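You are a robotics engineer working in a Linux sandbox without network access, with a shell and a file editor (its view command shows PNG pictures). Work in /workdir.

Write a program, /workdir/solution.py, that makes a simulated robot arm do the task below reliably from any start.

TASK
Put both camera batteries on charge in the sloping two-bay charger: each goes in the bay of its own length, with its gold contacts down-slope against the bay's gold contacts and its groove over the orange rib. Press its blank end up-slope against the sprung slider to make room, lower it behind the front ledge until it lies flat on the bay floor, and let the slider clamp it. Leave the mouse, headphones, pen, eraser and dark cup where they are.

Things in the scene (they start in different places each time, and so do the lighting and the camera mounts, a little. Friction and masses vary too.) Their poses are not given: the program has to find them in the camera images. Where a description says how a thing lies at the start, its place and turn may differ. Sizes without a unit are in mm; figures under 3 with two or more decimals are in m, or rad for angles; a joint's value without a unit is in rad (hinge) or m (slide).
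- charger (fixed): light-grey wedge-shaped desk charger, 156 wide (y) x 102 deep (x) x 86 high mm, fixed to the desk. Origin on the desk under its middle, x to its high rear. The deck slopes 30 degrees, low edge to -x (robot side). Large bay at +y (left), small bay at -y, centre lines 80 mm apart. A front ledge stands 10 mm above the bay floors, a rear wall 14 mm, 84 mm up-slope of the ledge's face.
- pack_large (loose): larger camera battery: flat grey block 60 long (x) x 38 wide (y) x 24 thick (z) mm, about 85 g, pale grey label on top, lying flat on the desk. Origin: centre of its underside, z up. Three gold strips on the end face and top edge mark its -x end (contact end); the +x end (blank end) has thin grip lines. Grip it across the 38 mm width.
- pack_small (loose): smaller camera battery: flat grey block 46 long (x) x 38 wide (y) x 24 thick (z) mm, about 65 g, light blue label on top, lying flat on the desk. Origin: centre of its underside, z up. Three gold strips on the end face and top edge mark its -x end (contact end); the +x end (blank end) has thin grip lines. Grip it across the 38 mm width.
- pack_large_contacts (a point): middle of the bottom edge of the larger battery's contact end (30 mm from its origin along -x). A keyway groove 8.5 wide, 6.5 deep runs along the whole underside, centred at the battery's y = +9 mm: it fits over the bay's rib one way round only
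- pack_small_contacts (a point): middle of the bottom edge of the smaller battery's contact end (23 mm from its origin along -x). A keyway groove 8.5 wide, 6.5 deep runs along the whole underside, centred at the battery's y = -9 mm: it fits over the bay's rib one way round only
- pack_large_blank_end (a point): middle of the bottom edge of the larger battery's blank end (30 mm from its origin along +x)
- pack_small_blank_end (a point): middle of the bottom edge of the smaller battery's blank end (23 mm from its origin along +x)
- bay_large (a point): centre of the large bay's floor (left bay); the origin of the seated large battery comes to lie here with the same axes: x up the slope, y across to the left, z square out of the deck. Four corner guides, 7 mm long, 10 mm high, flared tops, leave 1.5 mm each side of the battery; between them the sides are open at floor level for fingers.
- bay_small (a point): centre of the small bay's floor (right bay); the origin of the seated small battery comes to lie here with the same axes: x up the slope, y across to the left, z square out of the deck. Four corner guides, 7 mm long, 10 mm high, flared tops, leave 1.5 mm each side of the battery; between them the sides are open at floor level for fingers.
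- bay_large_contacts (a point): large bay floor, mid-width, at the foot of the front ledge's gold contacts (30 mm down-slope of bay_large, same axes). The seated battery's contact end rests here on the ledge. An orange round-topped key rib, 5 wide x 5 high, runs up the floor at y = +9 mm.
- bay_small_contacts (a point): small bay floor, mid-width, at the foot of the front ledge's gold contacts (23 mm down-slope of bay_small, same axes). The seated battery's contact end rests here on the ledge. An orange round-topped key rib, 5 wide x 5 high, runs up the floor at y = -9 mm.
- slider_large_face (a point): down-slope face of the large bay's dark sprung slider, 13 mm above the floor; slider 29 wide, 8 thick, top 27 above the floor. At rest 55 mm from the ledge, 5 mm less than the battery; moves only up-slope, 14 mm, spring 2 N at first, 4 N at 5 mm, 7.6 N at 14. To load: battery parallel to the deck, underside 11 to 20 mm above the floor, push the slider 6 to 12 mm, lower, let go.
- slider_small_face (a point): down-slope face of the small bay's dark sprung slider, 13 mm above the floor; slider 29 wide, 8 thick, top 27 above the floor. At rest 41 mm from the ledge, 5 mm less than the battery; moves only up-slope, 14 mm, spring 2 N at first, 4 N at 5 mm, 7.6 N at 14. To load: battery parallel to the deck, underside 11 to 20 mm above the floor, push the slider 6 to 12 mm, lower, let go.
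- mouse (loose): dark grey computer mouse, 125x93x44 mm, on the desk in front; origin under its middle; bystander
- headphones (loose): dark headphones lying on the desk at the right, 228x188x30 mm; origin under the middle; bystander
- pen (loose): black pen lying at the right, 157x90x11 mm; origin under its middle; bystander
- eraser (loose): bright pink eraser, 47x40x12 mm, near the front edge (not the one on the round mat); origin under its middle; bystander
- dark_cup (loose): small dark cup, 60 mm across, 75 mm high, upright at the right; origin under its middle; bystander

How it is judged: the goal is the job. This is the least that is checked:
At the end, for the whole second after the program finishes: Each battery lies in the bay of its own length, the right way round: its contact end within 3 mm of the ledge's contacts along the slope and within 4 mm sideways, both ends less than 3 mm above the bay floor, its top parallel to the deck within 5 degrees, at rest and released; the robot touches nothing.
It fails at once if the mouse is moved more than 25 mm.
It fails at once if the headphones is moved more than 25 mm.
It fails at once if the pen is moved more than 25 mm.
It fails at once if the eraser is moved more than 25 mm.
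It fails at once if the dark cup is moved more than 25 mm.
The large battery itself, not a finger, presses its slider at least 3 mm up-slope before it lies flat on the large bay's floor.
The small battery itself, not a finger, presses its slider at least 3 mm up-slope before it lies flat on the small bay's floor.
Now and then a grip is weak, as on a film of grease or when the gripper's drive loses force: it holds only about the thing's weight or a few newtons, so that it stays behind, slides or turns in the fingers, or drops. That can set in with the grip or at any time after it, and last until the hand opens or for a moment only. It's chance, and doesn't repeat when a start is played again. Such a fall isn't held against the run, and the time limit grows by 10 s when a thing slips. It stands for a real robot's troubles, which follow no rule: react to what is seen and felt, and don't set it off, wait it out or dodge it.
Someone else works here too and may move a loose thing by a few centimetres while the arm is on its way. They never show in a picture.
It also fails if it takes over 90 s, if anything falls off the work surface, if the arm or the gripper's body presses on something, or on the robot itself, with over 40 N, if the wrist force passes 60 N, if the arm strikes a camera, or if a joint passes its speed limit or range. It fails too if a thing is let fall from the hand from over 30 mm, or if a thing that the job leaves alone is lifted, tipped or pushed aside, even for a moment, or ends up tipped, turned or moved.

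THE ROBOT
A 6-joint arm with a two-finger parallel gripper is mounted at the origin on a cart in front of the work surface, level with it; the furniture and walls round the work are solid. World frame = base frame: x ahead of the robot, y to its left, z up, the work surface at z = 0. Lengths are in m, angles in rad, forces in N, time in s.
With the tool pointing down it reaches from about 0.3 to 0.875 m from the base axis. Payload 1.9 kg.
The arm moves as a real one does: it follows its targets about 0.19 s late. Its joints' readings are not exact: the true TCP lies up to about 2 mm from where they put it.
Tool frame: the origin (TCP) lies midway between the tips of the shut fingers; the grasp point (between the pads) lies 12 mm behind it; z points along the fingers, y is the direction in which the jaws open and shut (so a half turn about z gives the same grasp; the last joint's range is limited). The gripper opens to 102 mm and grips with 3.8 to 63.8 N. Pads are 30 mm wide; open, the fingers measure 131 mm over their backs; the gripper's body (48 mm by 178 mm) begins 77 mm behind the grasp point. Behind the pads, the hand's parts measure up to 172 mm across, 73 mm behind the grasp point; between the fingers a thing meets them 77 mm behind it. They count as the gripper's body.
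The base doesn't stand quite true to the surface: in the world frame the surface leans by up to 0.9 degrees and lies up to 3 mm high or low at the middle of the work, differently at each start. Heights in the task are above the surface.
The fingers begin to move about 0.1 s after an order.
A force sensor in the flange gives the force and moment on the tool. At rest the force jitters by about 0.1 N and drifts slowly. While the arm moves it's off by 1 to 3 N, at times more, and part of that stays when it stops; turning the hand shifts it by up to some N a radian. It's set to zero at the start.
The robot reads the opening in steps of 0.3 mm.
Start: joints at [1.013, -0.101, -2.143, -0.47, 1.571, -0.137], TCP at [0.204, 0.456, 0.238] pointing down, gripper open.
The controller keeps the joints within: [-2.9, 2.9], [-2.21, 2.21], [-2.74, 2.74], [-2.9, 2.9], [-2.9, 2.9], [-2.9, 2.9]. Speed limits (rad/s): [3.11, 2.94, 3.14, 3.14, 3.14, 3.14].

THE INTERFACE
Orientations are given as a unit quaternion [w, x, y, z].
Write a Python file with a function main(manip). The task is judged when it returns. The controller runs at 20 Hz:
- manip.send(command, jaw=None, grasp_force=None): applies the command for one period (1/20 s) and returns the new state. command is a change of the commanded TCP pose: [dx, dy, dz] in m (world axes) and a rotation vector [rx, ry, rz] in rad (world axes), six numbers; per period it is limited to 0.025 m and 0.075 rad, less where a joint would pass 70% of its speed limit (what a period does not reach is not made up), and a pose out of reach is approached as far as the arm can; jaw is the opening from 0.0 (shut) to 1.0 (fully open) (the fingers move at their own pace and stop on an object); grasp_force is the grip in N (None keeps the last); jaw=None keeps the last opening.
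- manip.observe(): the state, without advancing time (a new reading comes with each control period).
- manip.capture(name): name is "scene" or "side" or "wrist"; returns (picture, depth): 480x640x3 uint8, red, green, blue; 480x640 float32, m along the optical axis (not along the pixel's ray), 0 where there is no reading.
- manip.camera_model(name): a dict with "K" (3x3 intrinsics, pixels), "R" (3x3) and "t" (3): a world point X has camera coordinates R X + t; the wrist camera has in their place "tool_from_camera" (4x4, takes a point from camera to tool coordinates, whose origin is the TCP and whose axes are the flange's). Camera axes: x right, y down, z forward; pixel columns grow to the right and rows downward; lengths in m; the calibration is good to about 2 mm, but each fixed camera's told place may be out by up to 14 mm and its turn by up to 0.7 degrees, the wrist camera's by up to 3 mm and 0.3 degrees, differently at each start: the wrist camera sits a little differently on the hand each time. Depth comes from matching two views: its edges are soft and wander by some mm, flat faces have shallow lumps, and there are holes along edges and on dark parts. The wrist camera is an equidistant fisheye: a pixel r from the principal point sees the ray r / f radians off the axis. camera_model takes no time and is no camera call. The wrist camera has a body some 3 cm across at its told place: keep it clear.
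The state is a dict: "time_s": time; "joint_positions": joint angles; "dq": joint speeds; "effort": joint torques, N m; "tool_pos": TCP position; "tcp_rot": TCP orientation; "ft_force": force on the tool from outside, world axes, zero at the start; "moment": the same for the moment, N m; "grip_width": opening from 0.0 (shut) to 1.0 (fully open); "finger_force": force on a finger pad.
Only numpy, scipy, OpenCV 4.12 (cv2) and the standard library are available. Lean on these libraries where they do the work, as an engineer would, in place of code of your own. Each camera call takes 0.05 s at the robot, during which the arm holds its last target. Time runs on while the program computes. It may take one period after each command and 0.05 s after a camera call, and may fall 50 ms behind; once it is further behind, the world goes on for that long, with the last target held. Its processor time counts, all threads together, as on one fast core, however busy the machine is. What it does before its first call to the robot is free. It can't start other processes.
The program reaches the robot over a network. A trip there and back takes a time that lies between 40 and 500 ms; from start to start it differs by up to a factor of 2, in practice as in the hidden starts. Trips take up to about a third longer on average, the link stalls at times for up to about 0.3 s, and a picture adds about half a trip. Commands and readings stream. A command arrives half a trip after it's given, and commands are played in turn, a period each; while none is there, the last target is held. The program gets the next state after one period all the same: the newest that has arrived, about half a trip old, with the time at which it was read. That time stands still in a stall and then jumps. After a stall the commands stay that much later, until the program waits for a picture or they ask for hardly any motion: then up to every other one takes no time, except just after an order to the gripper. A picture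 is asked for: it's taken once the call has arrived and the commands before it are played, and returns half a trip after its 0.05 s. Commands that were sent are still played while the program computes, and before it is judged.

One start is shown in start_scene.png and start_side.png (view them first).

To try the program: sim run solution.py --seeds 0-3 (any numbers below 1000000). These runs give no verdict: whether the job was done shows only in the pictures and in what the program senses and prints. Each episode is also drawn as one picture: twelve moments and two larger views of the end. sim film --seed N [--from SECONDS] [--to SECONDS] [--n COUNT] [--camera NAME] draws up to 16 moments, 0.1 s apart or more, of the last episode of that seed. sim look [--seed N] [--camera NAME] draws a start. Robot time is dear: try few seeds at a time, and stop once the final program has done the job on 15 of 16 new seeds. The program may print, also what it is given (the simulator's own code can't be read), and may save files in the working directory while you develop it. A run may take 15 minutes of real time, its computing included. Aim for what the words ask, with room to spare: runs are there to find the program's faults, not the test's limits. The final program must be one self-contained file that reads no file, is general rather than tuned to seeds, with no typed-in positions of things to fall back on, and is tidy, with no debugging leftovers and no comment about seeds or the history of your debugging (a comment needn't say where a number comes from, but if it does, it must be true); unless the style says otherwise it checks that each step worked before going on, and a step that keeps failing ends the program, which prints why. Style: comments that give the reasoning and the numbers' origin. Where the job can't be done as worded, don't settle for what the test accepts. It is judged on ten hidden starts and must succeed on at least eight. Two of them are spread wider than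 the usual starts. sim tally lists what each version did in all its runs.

View /workdir/start_scene.png

View /workdir/start_side.png

```bash
cd /workdir; ls -la; sim --help; sim run --help; sim look --help; python3 -V; nproc
```

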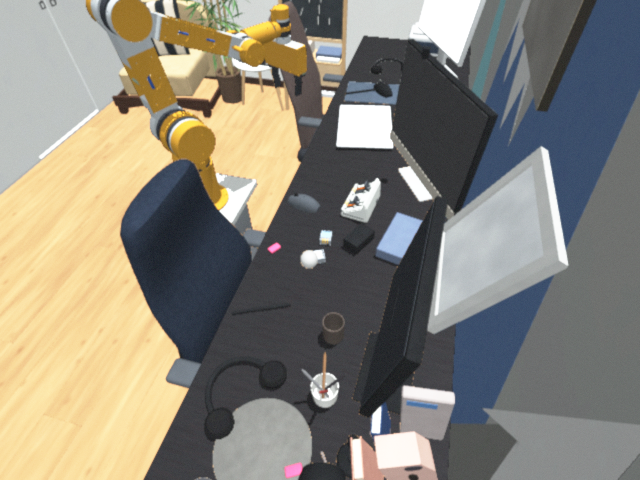

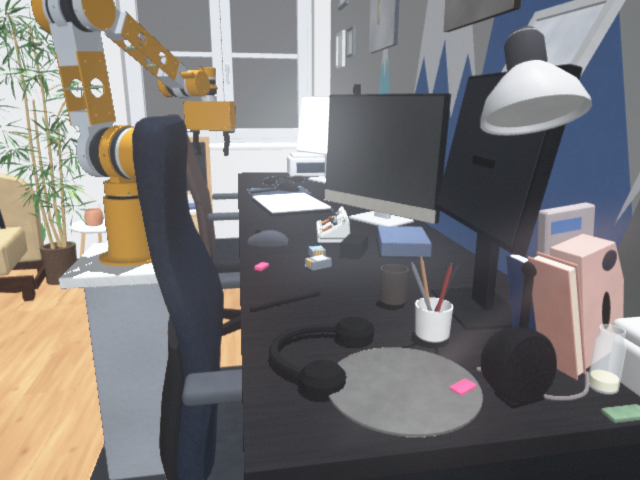

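```text
total 872
drwxr-xr-x  3 agent agent   4096 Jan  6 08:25 .
drwxr-xr-x 23 root  root    4096 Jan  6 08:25 ..
drwxr-xr-x  2 agent agent   4096 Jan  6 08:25 pics
-rw-r--r--  1 agent agent 459176 Jan  1  1970 start_scene.png
-rw-r--r--  1 agent agent 414368 Jan  1  1970 start_side.png
usage: sim [-h] {run,look,film,tally} ...

positional arguments:
  {run,look,film,tally}

options:
  -h, --help            show this help message and exit
usage: sim run [-h] [--seeds SEEDS] [--film] program

positional arguments:
  program

options:
  -h, --help     show this help message and exit
  --seeds SEEDS
  --film
usage: sim look [-h] [--seed SEED] [--camera CAMERA]

options:
  -h, --help       show this help message and exit
  --seed SEED
  --camera CAMERA
Python 3.13.15
4
```

```bash
cd /workdir; mkdir -p d; cat > p0.py <<'E'
import numpy as np, pickle, time
def main(m):
    s=m.observe(); print(s)
    out={'s':s}
    for n in ['scene','side','wrist']:
        out[n]=(m.capture(n),m.camera_model(n)); print(n,m.camera_model(n), m.observe()['time_s'])
    import os
    k=len(os.listdir('d'))
    pickle.dump(out,open(f'd/start_{k}_{int(time.time()*1000)%100000}.pkl','wb'))
E
sim run p0.py --seeds 0-1; ls d pics; for s in 2 3 4 5; do sim look --seed $s; done
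```

```text
seed 0: ran (1.92 s)
  peaks (forces smoothed over 0.04 s; joint_speed as a share of its limit): {'wrist_N': 0.03, 'joint_speed': 0.0}
  printed:
    {'time_s': 0.0, 'joint_positions': array([ 1.01298526, -0.10090476, -2.14338279, -0.46979182,  1.57080313,
           -0.13704046]), 'dq': array([ 1.44950916e-03, -8.74077471e-04, -2.73338776e-03, -1.20159040e-03,
           -2.47874203e-03,  9.68346900e-05]), 'effort': array([-1.26077599e-02, -1.58365421e+01,  1.92104622e+01, -4.49909925e+00,
           -1.16968474e-02,  5.31267598e-03]), 'tool_pos': array([0.2039707 , 0.45596026, 0.23771674]), 'tcp_rot': array([ 3.97671614e-04,  8.39184936e-01,  5.43845336e-01, -8.57193965e-04]), 'ft_force': array([0., 0., 0.]), 'moment': array([-4.31535742e-05, -6.07184576e-04,  3.67292265e-04]), 'finger_force': 0.0, 'grip_width': 1.000980776775206}
    scene {'K': array([[393.6302944 ,   0.        , 328.21916284],
           [  0.        , 393.6302944 , 239.97298033],
           [  0.        ,   0.        ,   1.        ]]), 'R': array([[ 0.95943226,  0.28123683, -0.01988916],
           [ 0.19247793, -0.70491281, -0.68267868],
           [-0.20601451,  0.65115572, -0.73044797]]), 't': array([-0.43750338, -0.14351373,  1.51949349])} 0.15
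    side {'K': array([[489.00863101,   0.        , 325.37505735],
           [  0.        , 489.00863101, 233.77644356],
           [  0.        ,   0.        ,   1.        ]]), 'R': array([[ 0.9841873 , -0.17452491, -0.03027247],
           [-0.06986392, -0.22542236, -0.97175295],
           [ 0.162771  ,  0.95850186, -0.23405082]]), 't': array([-0.52869132,  0.07390295,  1.38495678])} 0.3833
    wrist {'K': array([[371.64829954,   0.        , 321.24190792],
           [  0.        , 371.64829954, 246.93446322],
           [  0.        ,   0.        ,   1.        ]]), 'tool_from_camera': array([[ 8.80997518e-05, -9.56881518e-01, -2.90478491e-01,
             8.45833511e-02],
           [ 9.99999952e-01,  1.70121224e-04, -2.57114072e-04,
             2.06330966e-02],
           [ 2.95444259e-04, -2.90478454e-01,  9.56881487e-01,
            -1.70956342e-01],
           [ 0.00000000e+00,  0.00000000e+00,  0.00000000e+00,
             1.00000000e+00]])} 0.5667
seed 1: ran (2.09 s)
  peaks (forces smoothed over 0.04 s; joint_speed as a share of its limit): {'wrist_N': 0.02, 'joint_speed': 0.0}
  printed:
    {'time_s': 0.0, 'joint_positions': array([ 1.01300928, -0.10127833, -2.14341406, -0.46980419,  1.57081053,
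           -0.13699051]), 'dq': array([-5.27151793e-04,  4.16354332e-04, -1.55135894e-03,  1.93244691e-05,
            2.93964082e-03,  2.68245109e-03]), 'effort': array([-2.06299376e-01, -1.84059464e+01,  1.93428296e+01, -4.51617300e+00,
           -2.93835934e-03,  1.23651870e-02]), 'tool_pos': array([0.20396287, 0.45597352, 0.2378876 ]), 'tcp_rot': array([ 3.19139177e-04,  8.39192115e-01,  5.43834538e-01, -6.98159187e-04]), 'ft_force': array([0., 0., 0.]), 'moment': array([0.00703761, 0.00469147, 0.00265185]), 'finger_force': 0.0, 'grip_width': 1.000980776775206}
    scene {'K': array([[393.6302944 ,   0.        , 328.21916284],
           [  0.        , 393.6302944 , 239.97298033],
           [  0.        ,   0.        ,   1.        ]]), 'R': array([[ 0.96070088,  0.27741749, -0.00966198],
           [ 0.19949952, -0.71423509, -0.67087121],
           [-0.19301234,  0.642579  , -0.74151093]]), 't': array([-0.49132069, -0.15700719,  1.49672043])} 0.1833
    side {'K': array([[489.00863101,   0.        , 325.37505735],
           [  0.        , 489.00863101, 233.77644356],
           [  0.        ,   0.        ,   1.        ]]), 'R': array([[ 0.98607687, -0.16428666, -0.02573514],
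           [-0.07055932, -0.27322792, -0.95935806],
           [ 0.15057818,  0.94781665, -0.28101569]]), 't': array([-0.5369718 ,  0.03998649,  1.39065452])} 0.4333
    wrist {'K': array([[371.64829954,   0.        , 321.24190792],
           [  0.        , 371.64829954, 246.93446322],
           [  0.        ,   0.        ,   1.        ]]), 'tool_from_camera': array([[ 8.80997518e-05, -9.56881518e-01, -2.90478491e-01,
             8.45831010e-02],
           [ 9.99999952e-01,  1.70121224e-04, -2.57114072e-04,
             2.06332338e-02],
           [ 2.95444259e-04, -2.90478454e-01,  9.56881487e-01,
            -1.70951013e-01],
           [ 0.00000000e+00,  0.00000000e+00,  0.00000000e+00,
             1.00000000e+00]])} 0.725
2 run
d:
start_0_53890.pkl
start_1_54843.pkl

pics:
picture: /workdir/pics/look_1.png
picture: /workdir/pics/look_2.png
picture: /workdir/pics/look_3.png
picture: /workdir/pics/look_4.png
```

```bash
cd /workdir; ls pics; python3 -c "
import cv2,pickle,glob,numpy as np
for i in range(1,5): print(cv2.imread(f'pics/look_{i}.png').shape)
d=pickle.load(open(sorted(glob.glob('d/start*'))[0],'rb'))
ims=[]
for n in ['scene','side','wrist']:
    (im,dp),_=d[n]
    ims.append(np.vstack([im[...,::-1],cv2.applyColorMap(np.clip(dp*120,0,255).astype('uint8'),cv2.COLORMAP_TURBO)]))
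cv2.imwrite('v.png',np.hstack(ims))
a=[cv2.imread(f'pics/look_{i}.png') for i in range(1,5)]
cv2.imwrite('v2.png',np.vstack([np.hstack(a[:2]),np.hstack(a[2:])]))
"; python3 -c "import matplotlib"
```

View /workdir/v.png

View /workdir/v2.png

```text
look_1.png
look_2.png
look_3.png
look_4.png
(480, 640, 3)
(480, 640, 3)
(480, 640, 3)
(480, 640, 3)
Traceback (most recent call last):
  File "<string>", line 1, in <module>
    import matplotlib
ModuleNotFoundError: No module named 'matplotlib'
```

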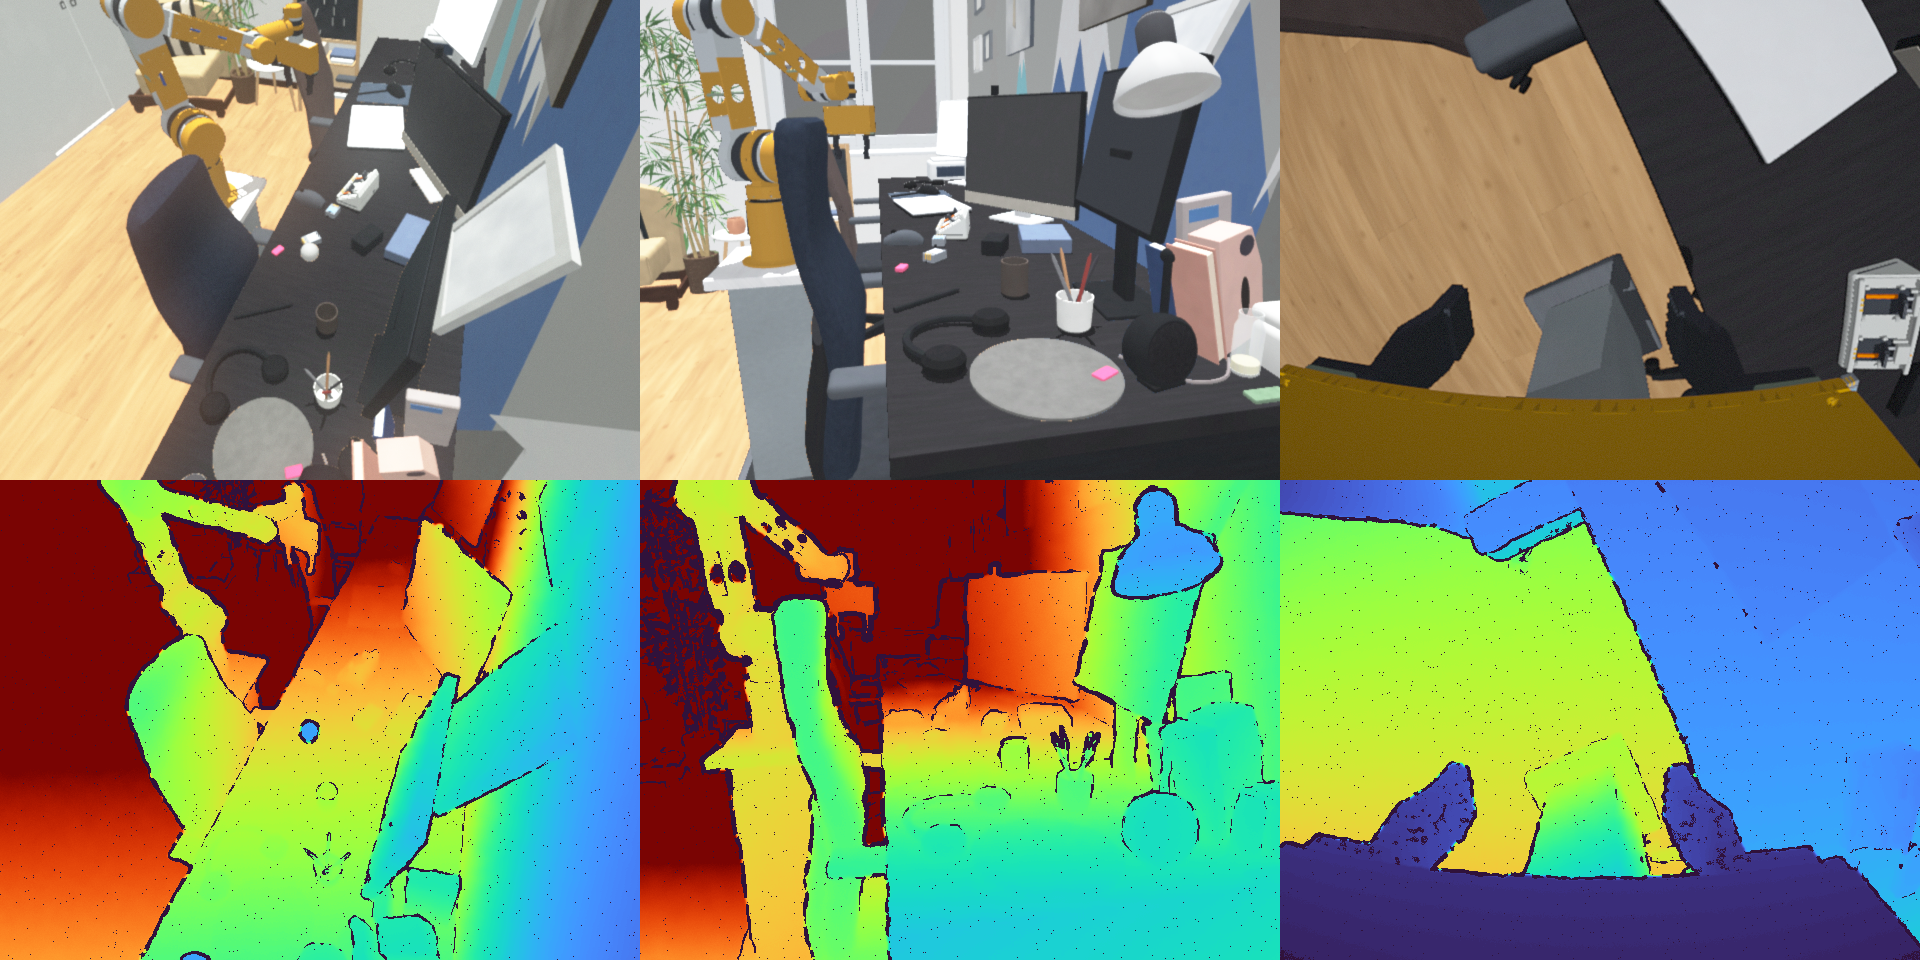

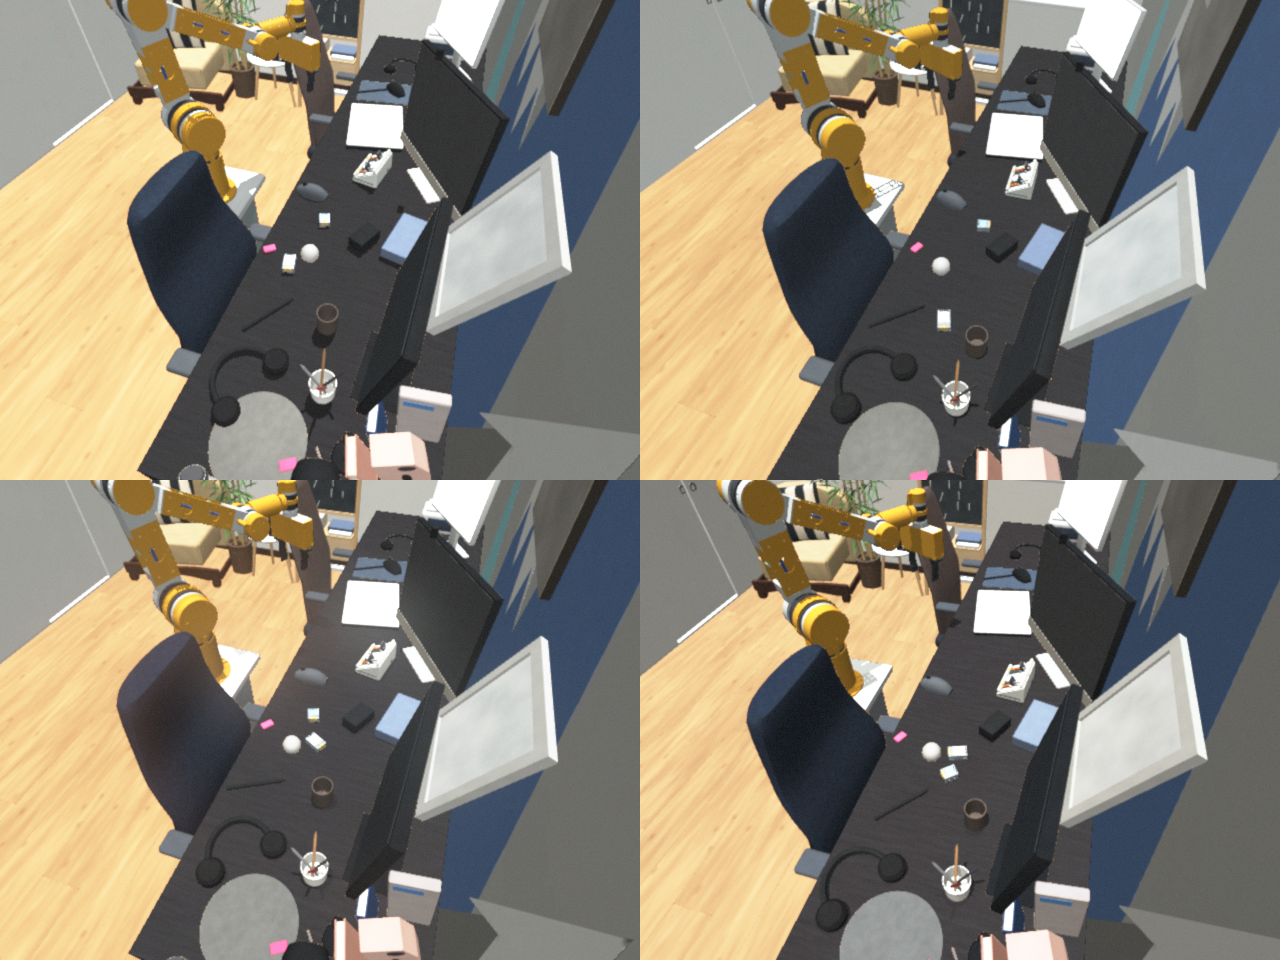

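```bash
cd /workdir; cat > u.py <<'E'
import numpy as np,cv2
from scipy.spatial.transform import Rotation as Rot
def cloud(name,cap,cm,s=None):
    im,d=cap; K=cm['K']; v,u=np.mgrid[:480,:640]
    x=(u-K[0,2])/K[0,0]; y=(v-K[1,2])/K[1,1]
    if 'tool_from_camera' in cm:
        r=np.hypot(x,y)+1e-9; k=np.tan(r)/r; x=x*k;y=y*k
        T=cm['tool_from_camera']; Rt=Rot.from_quat(s['tcp_rot'],scalar_first=True).as_matrix()
        R=Rt@T[:3,:3]; c=Rt@T[:3,3]+s['tool_pos']
    else:
        R=cm['R'].T; c=-R@cm['t']
    P=np.dstack([x*d,y*d,d])@R.T+c
    return P,d>0,c
def top(P,ok,im,x0,x1,y0,y1,res,zmax=1.0,zs=0.5,z0=-0.02):
    H=int((x1-x0)/res);W=int((y1-y0)/res)
    p=P[ok];c=im[ok]; m=(p[:,2]<zmax)&(p[:,2]>-0.05); p=p[m];c=c[m]
    o=np.argsort(p[:,2]);p=p[o];c=c[o]
    i=((x1-p[:,0])/res).astype(int);j=((y1-p[:,1])/res).astype(int)
    m=(i>=0)&(i<H)&(j>=0)&(j<W)
    A=np.zeros((H,W,3),'uint8');Z=np.zeros((H,W))-1
    A[i[m],j[m]]=c[m][:,::-1];Z[i[m],j[m]]=p[m,2]
    B=cv2.applyColorMap(np.clip((Z-z0)/zs*255,0,255).astype('uint8'),cv2.COLORMAP_TURBO);B[Z==-1]=0
    return A,B
E
python3 -c "
from u import *
import pickle,glob
d=pickle.load(open(sorted(glob.glob('d/start*'))[0],'rb'))
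Ps=[];oks=[];ims=[]
for n in ['scene','side','wrist']:
    P,ok,c=cloud(n,*d[n],d['s']);print(n,c);Ps.append(P);oks.append(ok);ims.append(d[n][0][0])
    if n=='scene': print('ball',P[252,309],'ch',P[190,358],'bat',P[210,333],P[238,311],'eraser',P[250,278],'cup',P[318,327],'box',P[238,367],'mouse',P[198,310],'mon',P[180,470],P[130,505],P[45,422],P[195,452])
A,B=top(np.vstack(Ps),np.vstack(oks),np.vstack(ims),-0.2,1.2,-1.0,0.8,0.004,zs=0.7)
o=cv2.resize(np.hstack([A,B]),None,fx=2,fy=2,interpolation=0)
for x in np.arange(0,1.2,.2): cv2.line(o,(0,int((1.2-x)*500)),(1800,int((1.2-x)*500)),(90,90,90)); cv2.putText(o,'%.1f'%x,(0,int((1.2-x)*500)),0,.5,(0,255,0))
for y in np.arange(-.8,.8,.2):
  for k in (0,900): cv2.line(o,(k+int((.8-y)*500),0),(k+int((.8-y)*500),700),(90,90,90)); cv2.putText(o,'%.1f'%y,(k+int((.8-y)*500),20),0,.5,(0,255,0))
cv2.imwrite('v.png',o)
"
```

View /workdir/v.png

```text
scene [ 0.7604158  -0.96754948  1.0032356 ]
ball [ 0.64935855 -0.69060751  0.66583661] ch [0.53908427 0.10070755 0.09851504] bat [0.4661286  0.0296282  0.04764897] [ 0.43267208 -0.12184227  0.04724473] eraser [ 0.33617177 -0.18425093  0.02588088] cup [ 0.56830639 -0.39340629  0.02970213] box [ 0.61517786 -0.08622079  0.06173625] mouse [0.36688436 0.06847871 0.04937288] mon [0.89558384 0.08678026 0.22633207] [0.95009047 0.11266082 0.39500461] [0.66061384 0.49620811 0.45871747] [ 0.7604158  -0.96754948  1.0032356 ]
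side [ 0.30006362 -1.40309408  0.37996088]
wrist [0.25752524 0.52501127 0.40850903]
```

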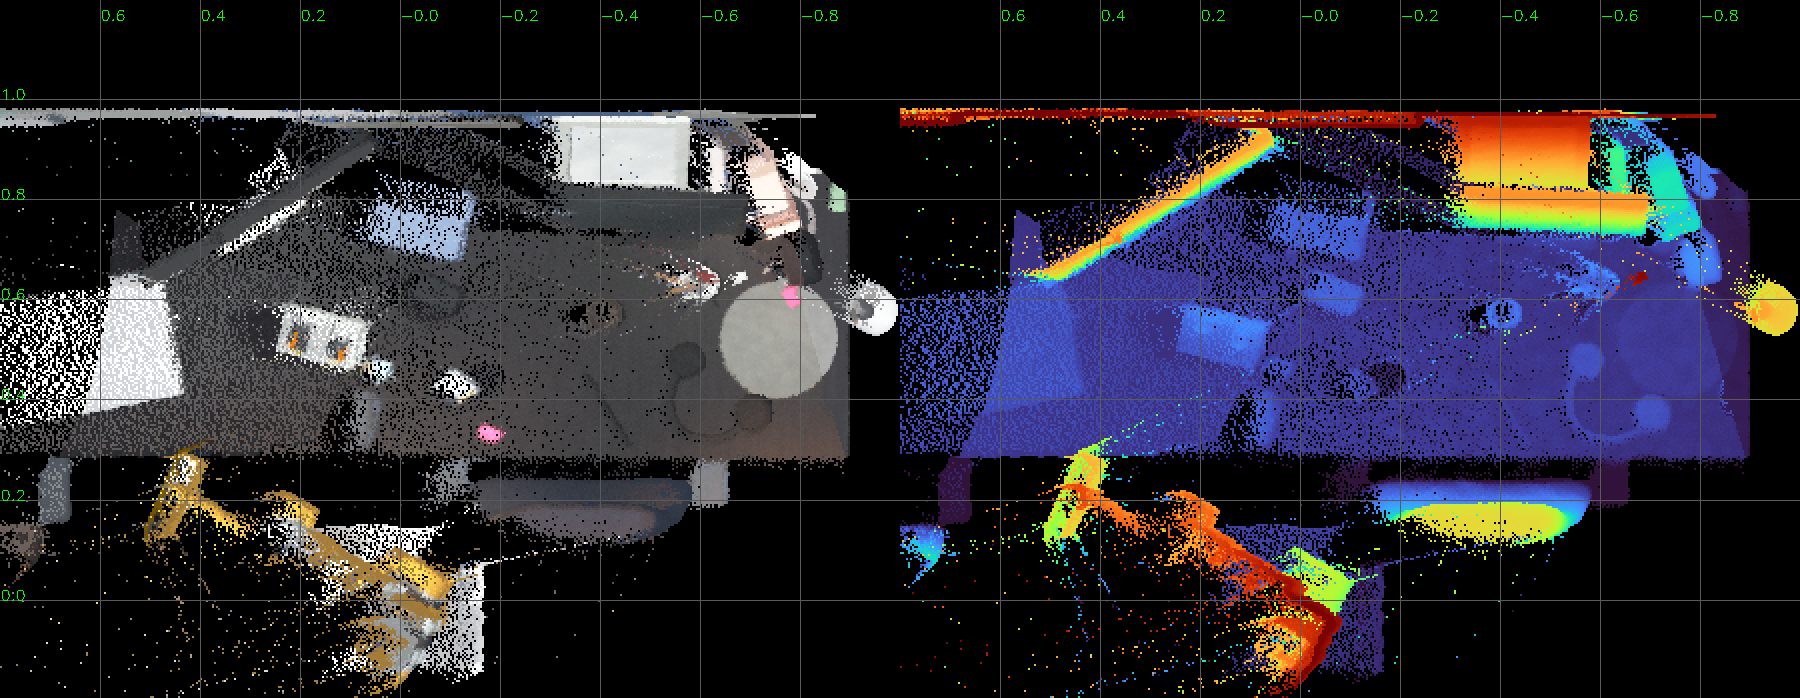

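```bash
cd /workdir; cat > p1.py <<'E'
import numpy as np, pickle, time, os
from scipy.spatial.transform import Rotation as Rot
def down(yaw,pitch=0): return Rot.from_euler('z',yaw)*Rot.from_euler('y',-pitch)*Rot.from_euler('x',np.pi)
def main(m):
    s=m.observe(); p=s['tool_pos'].copy(); R=Rot.from_quat(s['tcp_rot'],scalar_first=True)
    log=[];shots=[]
    fixed={n:(m.capture(n),m.camera_model(n)) for n in ['scene','side']}
    def send(c,**k):
        s=m.send(c,**k); log.append((p.copy(),R.as_quat(),s)); return s
    def go(p1,R1,jaw=None):
        nonlocal p,R
        p0=p.copy();R0=R; rv=(R1*R0.inv()).as_rotvec(); d=np.array(p1)-p0
        n=int(max(np.linalg.norm(d)/0.012,np.linalg.norm(rv)/0.04,8))
        u=np.linspace(0,1,n+1);u=(1-np.cos(np.pi*u))/2
        for a,b in zip(u,u[1:]):
            p=p0+d*b;R=Rot.from_rotvec(rv*b)*R0
            send(np.r_[d,rv]*(b-a),jaw=jaw)
        for i in range(16): s=send(np.zeros(6))
        c=m.capture('wrist'); s=m.observe()
        print(s['time_s'],np.round((s['tool_pos']-p)*1e3,2),np.round((Rot.from_quat(s['tcp_rot'],scalar_first=True)*R.inv()).as_rotvec(),4),np.round(s['joint_positions'],2),np.round(s['ft_force'],2))
        shots.append((c,m.camera_model('wrist'),s))
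    go([.42,.1,.25],down(0))
    go([.44,.15,.17],down(0,.52))
    go([.47,.15,.13],down(0,.52),jaw=.37)
    go([.44,.15,.15],down(0,0),jaw=1)
    go([.42,-.15,.25],down(0))
    go([.42,-.1,.10],down(0))
    go([.42,-.1,.10],down(-1.57))
    pickle.dump((fixed,shots,log),open(f'd/p1_{int(time.time())}.pkl','wb'))
E
sim run p1.py --seeds 0-1; python3 -c "
import pickle,glob,cv2,numpy as np
f,sh,log=pickle.load(open(sorted(glob.glob('d/p1*'))[0],'rb'))
a=[s[0][0][...,::-1] for s in sh]; a+=[cv2.applyColorMap(np.clip((sh[i][0][1]-.15)*1200,0,255).astype('uint8'),cv2.COLORMAP_TURBO) for i in (2,5)]
cv2.imwrite('v.png',np.vstack([np.hstack(a[i:i+3]) for i in (0,3,6)]))"
```

View /workdir/v.png

```text
seed 0: ran (16.16 s)
  peaks (forces smoothed over 0.04 s; joint_speed as a share of its limit): {'wrist_N': 1.56, 'joint_speed': 0.68}
  printed:
    3.1333 [0.2  0.45 0.72] [-0.0002 -0.0017  0.0001] [ 0.08 -0.34 -2.29 -0.38  1.57  0.08] [ 5.39 -4.96 -0.52]
    4.7917 [ -1.55 -10.04  16.78] [-0.0014  0.1089 -0.0002] [ 0.2   0.01 -2.65 -1.5   1.49  0.19] [ 5.22 -5.69  2.5 ]
    6.2 [ -1.66 -10.01  16.62] [-1.600e-03  1.093e-01 -1.000e-04] [ 0.19  0.28 -2.58 -1.7   1.49  0.17] [ 5.32 -5.12  2.77]
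    7.8583 [ 2.64 -9.83 13.32] [-0.0017  0.0494  0.0011] [ 0.16 -0.05 -2.31 -0.64  1.58  0.15] [ 6.05 -5.46 -0.6 ]
    10.175 [ 2.69 -9.79 13.37] [-0.0016  0.0494  0.0011] [-0.5  -0.26 -2.17 -0.29  1.55 -0.5 ] [ 5.78 -5.32 -0.35]
    11.85 [ 2.76 -9.96 13.58] [-0.0018  0.049   0.0009] [-0.4   0.02 -2.45 -0.85  1.55 -0.4 ] [ 5.32 -5.59 -0.29]
    14.8083 [ 2.7  -9.87 13.39] [0.0494 0.0017 0.0009] [-0.44  0.02 -2.47 -0.9   1.61  1.13] [  0.5  -13.92  -0.38]
seed 1: ran (16.8 s)
  peaks (forces smoothed over 0.04 s; joint_speed as a share of its limit): {'wrist_N': 1.54, 'joint_speed': 0.69}
  printed:
    3.2333 [0.21 0.46 0.56] [-0.0002 -0.0014  0.0001] [ 0.08 -0.34 -2.29 -0.38  1.57  0.08] [-5.45  0.22 -0.24]
    5.0083 [ -1.56 -10.06  16.56] [-0.0015  0.1094 -0.0002] [ 0.2   0.01 -2.65 -1.5   1.49  0.19] [-6.72 -0.25 -1.41]
    6.4917 [ -1.64 -10.02  16.44] [-1.500e-03  1.097e-01 -1.000e-04] [ 0.19  0.28 -2.58 -1.7   1.49  0.17] [-7.12 -0.11 -1.51]
    8.25 [ 2.66 -9.84 13.18] [-0.0016  0.0497  0.0011] [ 0.16 -0.05 -2.31 -0.64  1.58  0.15] [-4.47 -0.52  0.15]
    10.6417 [ 2.7  -9.83 13.2 ] [-0.0016  0.0497  0.0011] [-0.5  -0.26 -2.17 -0.3   1.55 -0.5 ] [-4.87 -0.15  0.02]
    12.3833 [ 2.76 -9.95 13.38] [-0.0017  0.0494  0.0009] [-0.4   0.02 -2.45 -0.85  1.55 -0.4 ] [-5.09 -0.69  0.15]
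    15.425 [ 2.71 -9.88 13.22] [0.0497 0.0016 0.001 ] [-0.44  0.02 -2.47 -0.9   1.62  1.13] [-6.85  6.21  0.16]
seed 0 drawn, picture: /workdir/pics/film_4_0.png
seed 1 drawn, picture: /workdir/pics/film_4_1.png
2 run
```

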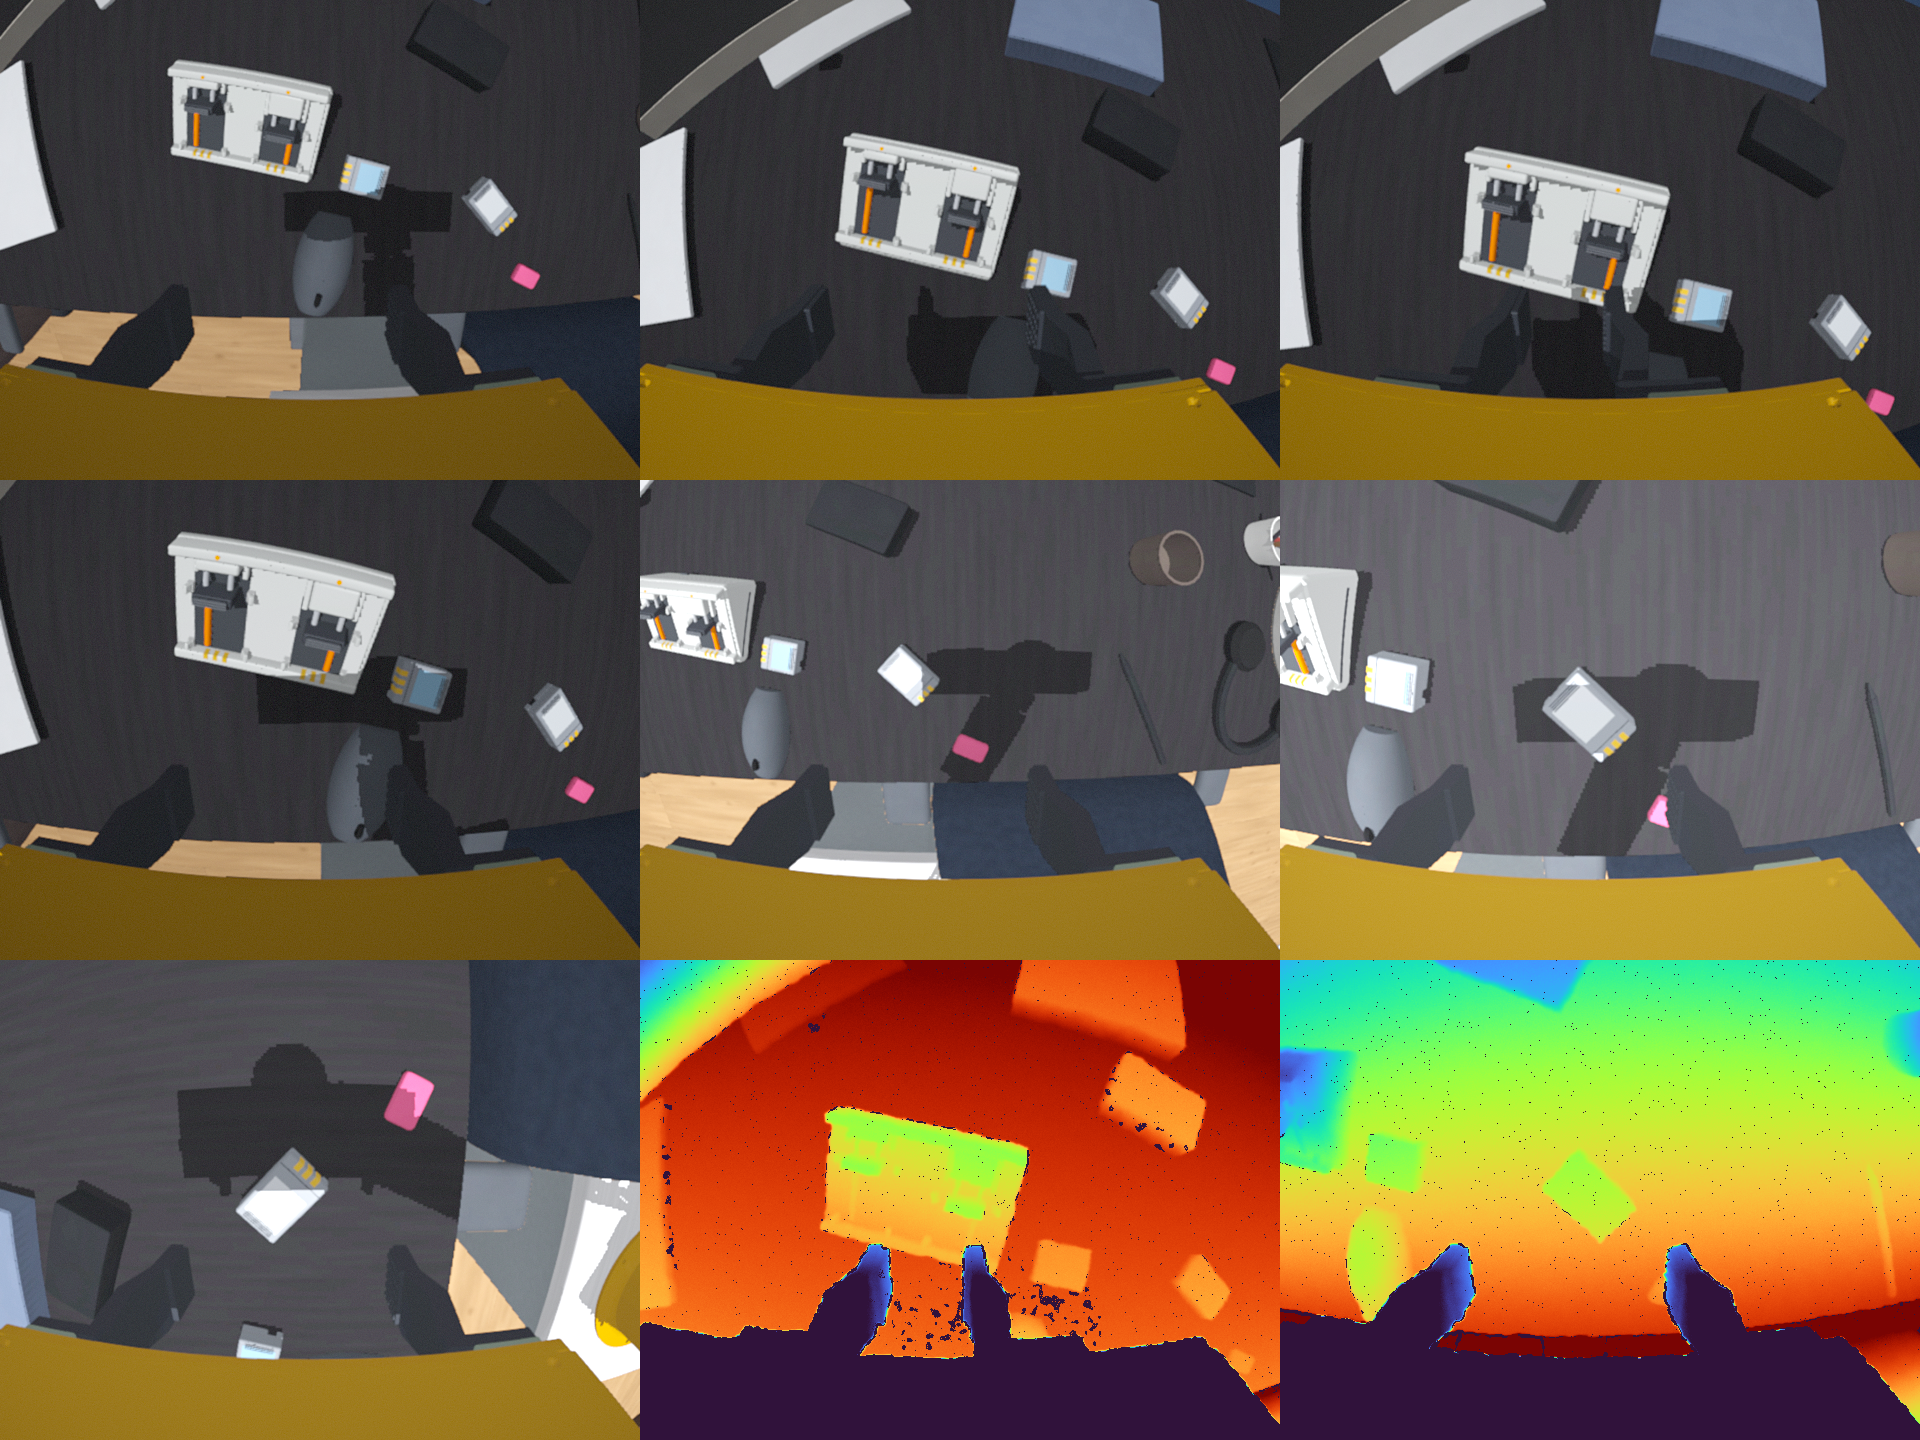

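```bash
cd /workdir; cat > fk.py <<'E'
import pickle,glob,numpy as np
from scipy.optimize import least_squares
from scipy.spatial.transform import Rotation as Rot
L=[]
for f in glob.glob('d/p1*'): L+=pickle.load(open(f,'rb'))[2]
Q=np.array([l[2]['joint_positions'] for l in L]);P=np.array([l[2]['tool_pos'] for l in L]);R=Rot.from_quat([l[2]['tcp_rot'] for l in L],scalar_first=True)
e=lambda a,v:Rot.from_euler(a,v)
import itertools
for s5,s6,ax in itertools.product((1,-1),(1,-1),'x'):
  for sg in (1,-1):
    R4=e('z',Q[:,0])*e('y',sg*(Q[:,1]-Q[:,2]+Q[:,3]-np.pi/2))
    Rt=R4*e('x',s5*(Q[:,4]-np.pi/2))*e('z',s6*Q[:,5])*e('x',np.pi)
    print(s5,s6,sg,(Rt*R.inv()).magnitude().max())
E
python3 fk.py
```

```bash
cd /workdir; python3 -c "
import pickle,glob,cv2,numpy as np
f,sh,log=pickle.load(open(sorted(glob.glob('d/p1*'))[0],'rb'))
a=cv2.resize(sh[2][0][0][130:370,160:480,::-1],None,fx=4,fy=4,interpolation=cv2.INTER_CUBIC)
b=cv2.resize(sh[5][0][0][150:390,60:380,::-1],None,fx=4,fy=4,interpolation=cv2.INTER_CUBIC)
cv2.imwrite('v.png',np.vstack([a,b]))
for p,q,s in log[:75:2]: print(s['time_s'],p.round(4),s['tool_pos'].round(4),s['ft_force'].round(2))
"
```

View /workdir/v.png

```text
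1 1 1 2.2653918574129266
1 1 -1 2.2675967522699496
1 -1 1 5.805863080470908e-16
1 -1 -1 0.8231245075912154
-1 1 1 2.2662980284376997
-1 1 -1 2.266532904683617
-1 -1 1 0.1641894334359449
-1 -1 -1 0.838088493279976
```

```text
0.4333 [0.2044 0.4552 0.2377] [0.204  0.456  0.2377] [-0.06  0.09 -0.1 ]
0.5333 [0.2081 0.4492 0.238 ] [0.204  0.456  0.2377] [-0.14  0.29  0.13]
0.6333 [0.2153 0.4373 0.2384] [0.2041 0.4559 0.2378] [-0.22  0.4  -0.16]
0.7167 [0.2258 0.42   0.239 ] [0.2052 0.4541 0.2379] [-0.63  0.62 -0.2 ]
0.825 [0.2392 0.3979 0.2397] [0.2093 0.4474 0.2382] [-0.95  0.83 -0.01]
0.9333 [0.2551 0.3717 0.2406] [0.2167 0.4356 0.239 ] [-0.21  0.55 -1.11]
1.025 [0.273  0.3423 0.2416] [0.2251 0.4222 0.2397] [ 1.7   1.52 -0.26]
1.1333 [0.2921 0.3107 0.2427] [0.2385 0.4004 0.2405] [ 1.16  1.25 -0.43]
1.225 [0.312  0.278  0.2439] [0.2525 0.3778 0.2415] [1.61 0.16 0.01]
1.3333 [0.3318 0.2453 0.245 ] [0.2715 0.3473 0.2431] [ 0.79  0.11 -0.4 ]
1.4333 [0.351  0.2137 0.2461] [0.2905 0.3166 0.2444] [ 2.96 -1.74 -0.29]
1.5333 [0.3688 0.1843 0.2471] [0.3103 0.2846 0.2458] [ 2.46 -0.6  -0.49]
1.6333 [0.3848 0.1581 0.248 ] [0.33   0.2523 0.247 ] [ 4.02 -2.13  1.12]
1.7333 [0.3982 0.1359 0.2488] [0.3491 0.2207 0.2481] [ 5.18 -1.97 -0.16]
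1.8333 [0.4087 0.1187 0.2494] [0.3662 0.1908 0.2483] [ 4.71 -3.21 -0.43]
1.9333 [0.4159 0.1068 0.2498] [0.3816 0.164  0.2489] [ 6.2  -3.81  0.51]
2.0333 [0.4195 0.1008 0.25  ] [0.3947 0.1411 0.2493] [ 6.38 -4.1   0.14]
2.1333 [0.42 0.1  0.25] [0.4053 0.1229 0.2496] [ 5.44 -4.85  0.26]
2.2333 [0.42 0.1  0.25] [0.4128 0.11   0.2498] [ 5.42 -5.01 -0.08]
2.3333 [0.42 0.1  0.25] [0.4172 0.1032 0.2501] [ 6.1  -4.73 -0.2 ]
2.425 [0.42 0.1  0.25] [0.4188 0.1015 0.2503] [ 5.34 -5.11 -0.43]
2.5333 [0.42 0.1  0.25] [0.4194 0.1013 0.2507] [ 4.83 -5.17  0.  ]
2.6333 [0.42 0.1  0.25] [0.4197 0.1013 0.2508] [ 5.19 -4.87 -0.06]
2.7333 [0.42 0.1  0.25] [0.4199 0.1011 0.2508] [ 5.36 -5.02 -0.49]
2.8333 [0.42 0.1  0.25] [0.42   0.1008 0.2508] [ 5.62 -5.16 -0.18]
3.175 [0.4203 0.1007 0.2488] [0.4202 0.1005 0.2507] [ 5.52 -5.15 -0.48]
3.275 [0.4225 0.1063 0.2399] [0.4202 0.1004 0.2507] [ 5.59 -4.92 -0.57]
3.3667 [0.4265 0.1161 0.2242] [0.4213 0.1004 0.2514] [ 5.35 -6.07  0.32]
3.4667 [0.4312 0.128  0.2052] [0.4243 0.102  0.2492] [ 5.43 -5.57  0.93]
3.575 [0.4357 0.1392 0.1873] [0.428  0.1081 0.2396] [ 5.81 -6.08  1.11]
3.675 [0.4389 0.1471 0.1746] [0.4312 0.1156 0.2274] [ 4.91 -5.64  1.55]
3.775 [0.44 0.15 0.17] [0.4351 0.1234 0.2149] [ 5.64 -6.04  2.45]
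3.875 [0.44 0.15 0.17] [0.4383 0.1305 0.2028] [ 6.08 -5.18  2.75]
3.9667 [0.44 0.15 0.17] [0.4385 0.1357 0.1908] [ 5.09 -5.19  1.76]
4.0833 [0.44 0.15 0.17] [0.4372 0.1385 0.1824] [ 5.17 -5.57  1.96]
4.175 [0.44 0.15 0.17] [0.4382 0.1391 0.1841] [ 5.22 -5.53  2.69]
4.275 [0.44 0.15 0.17] [0.439  0.1394 0.1867] [ 5.64 -5.53  2.99]
4.375 [0.44 0.15 0.17] [0.439  0.1395 0.1874] [ 5.37 -5.45  2.41]
```

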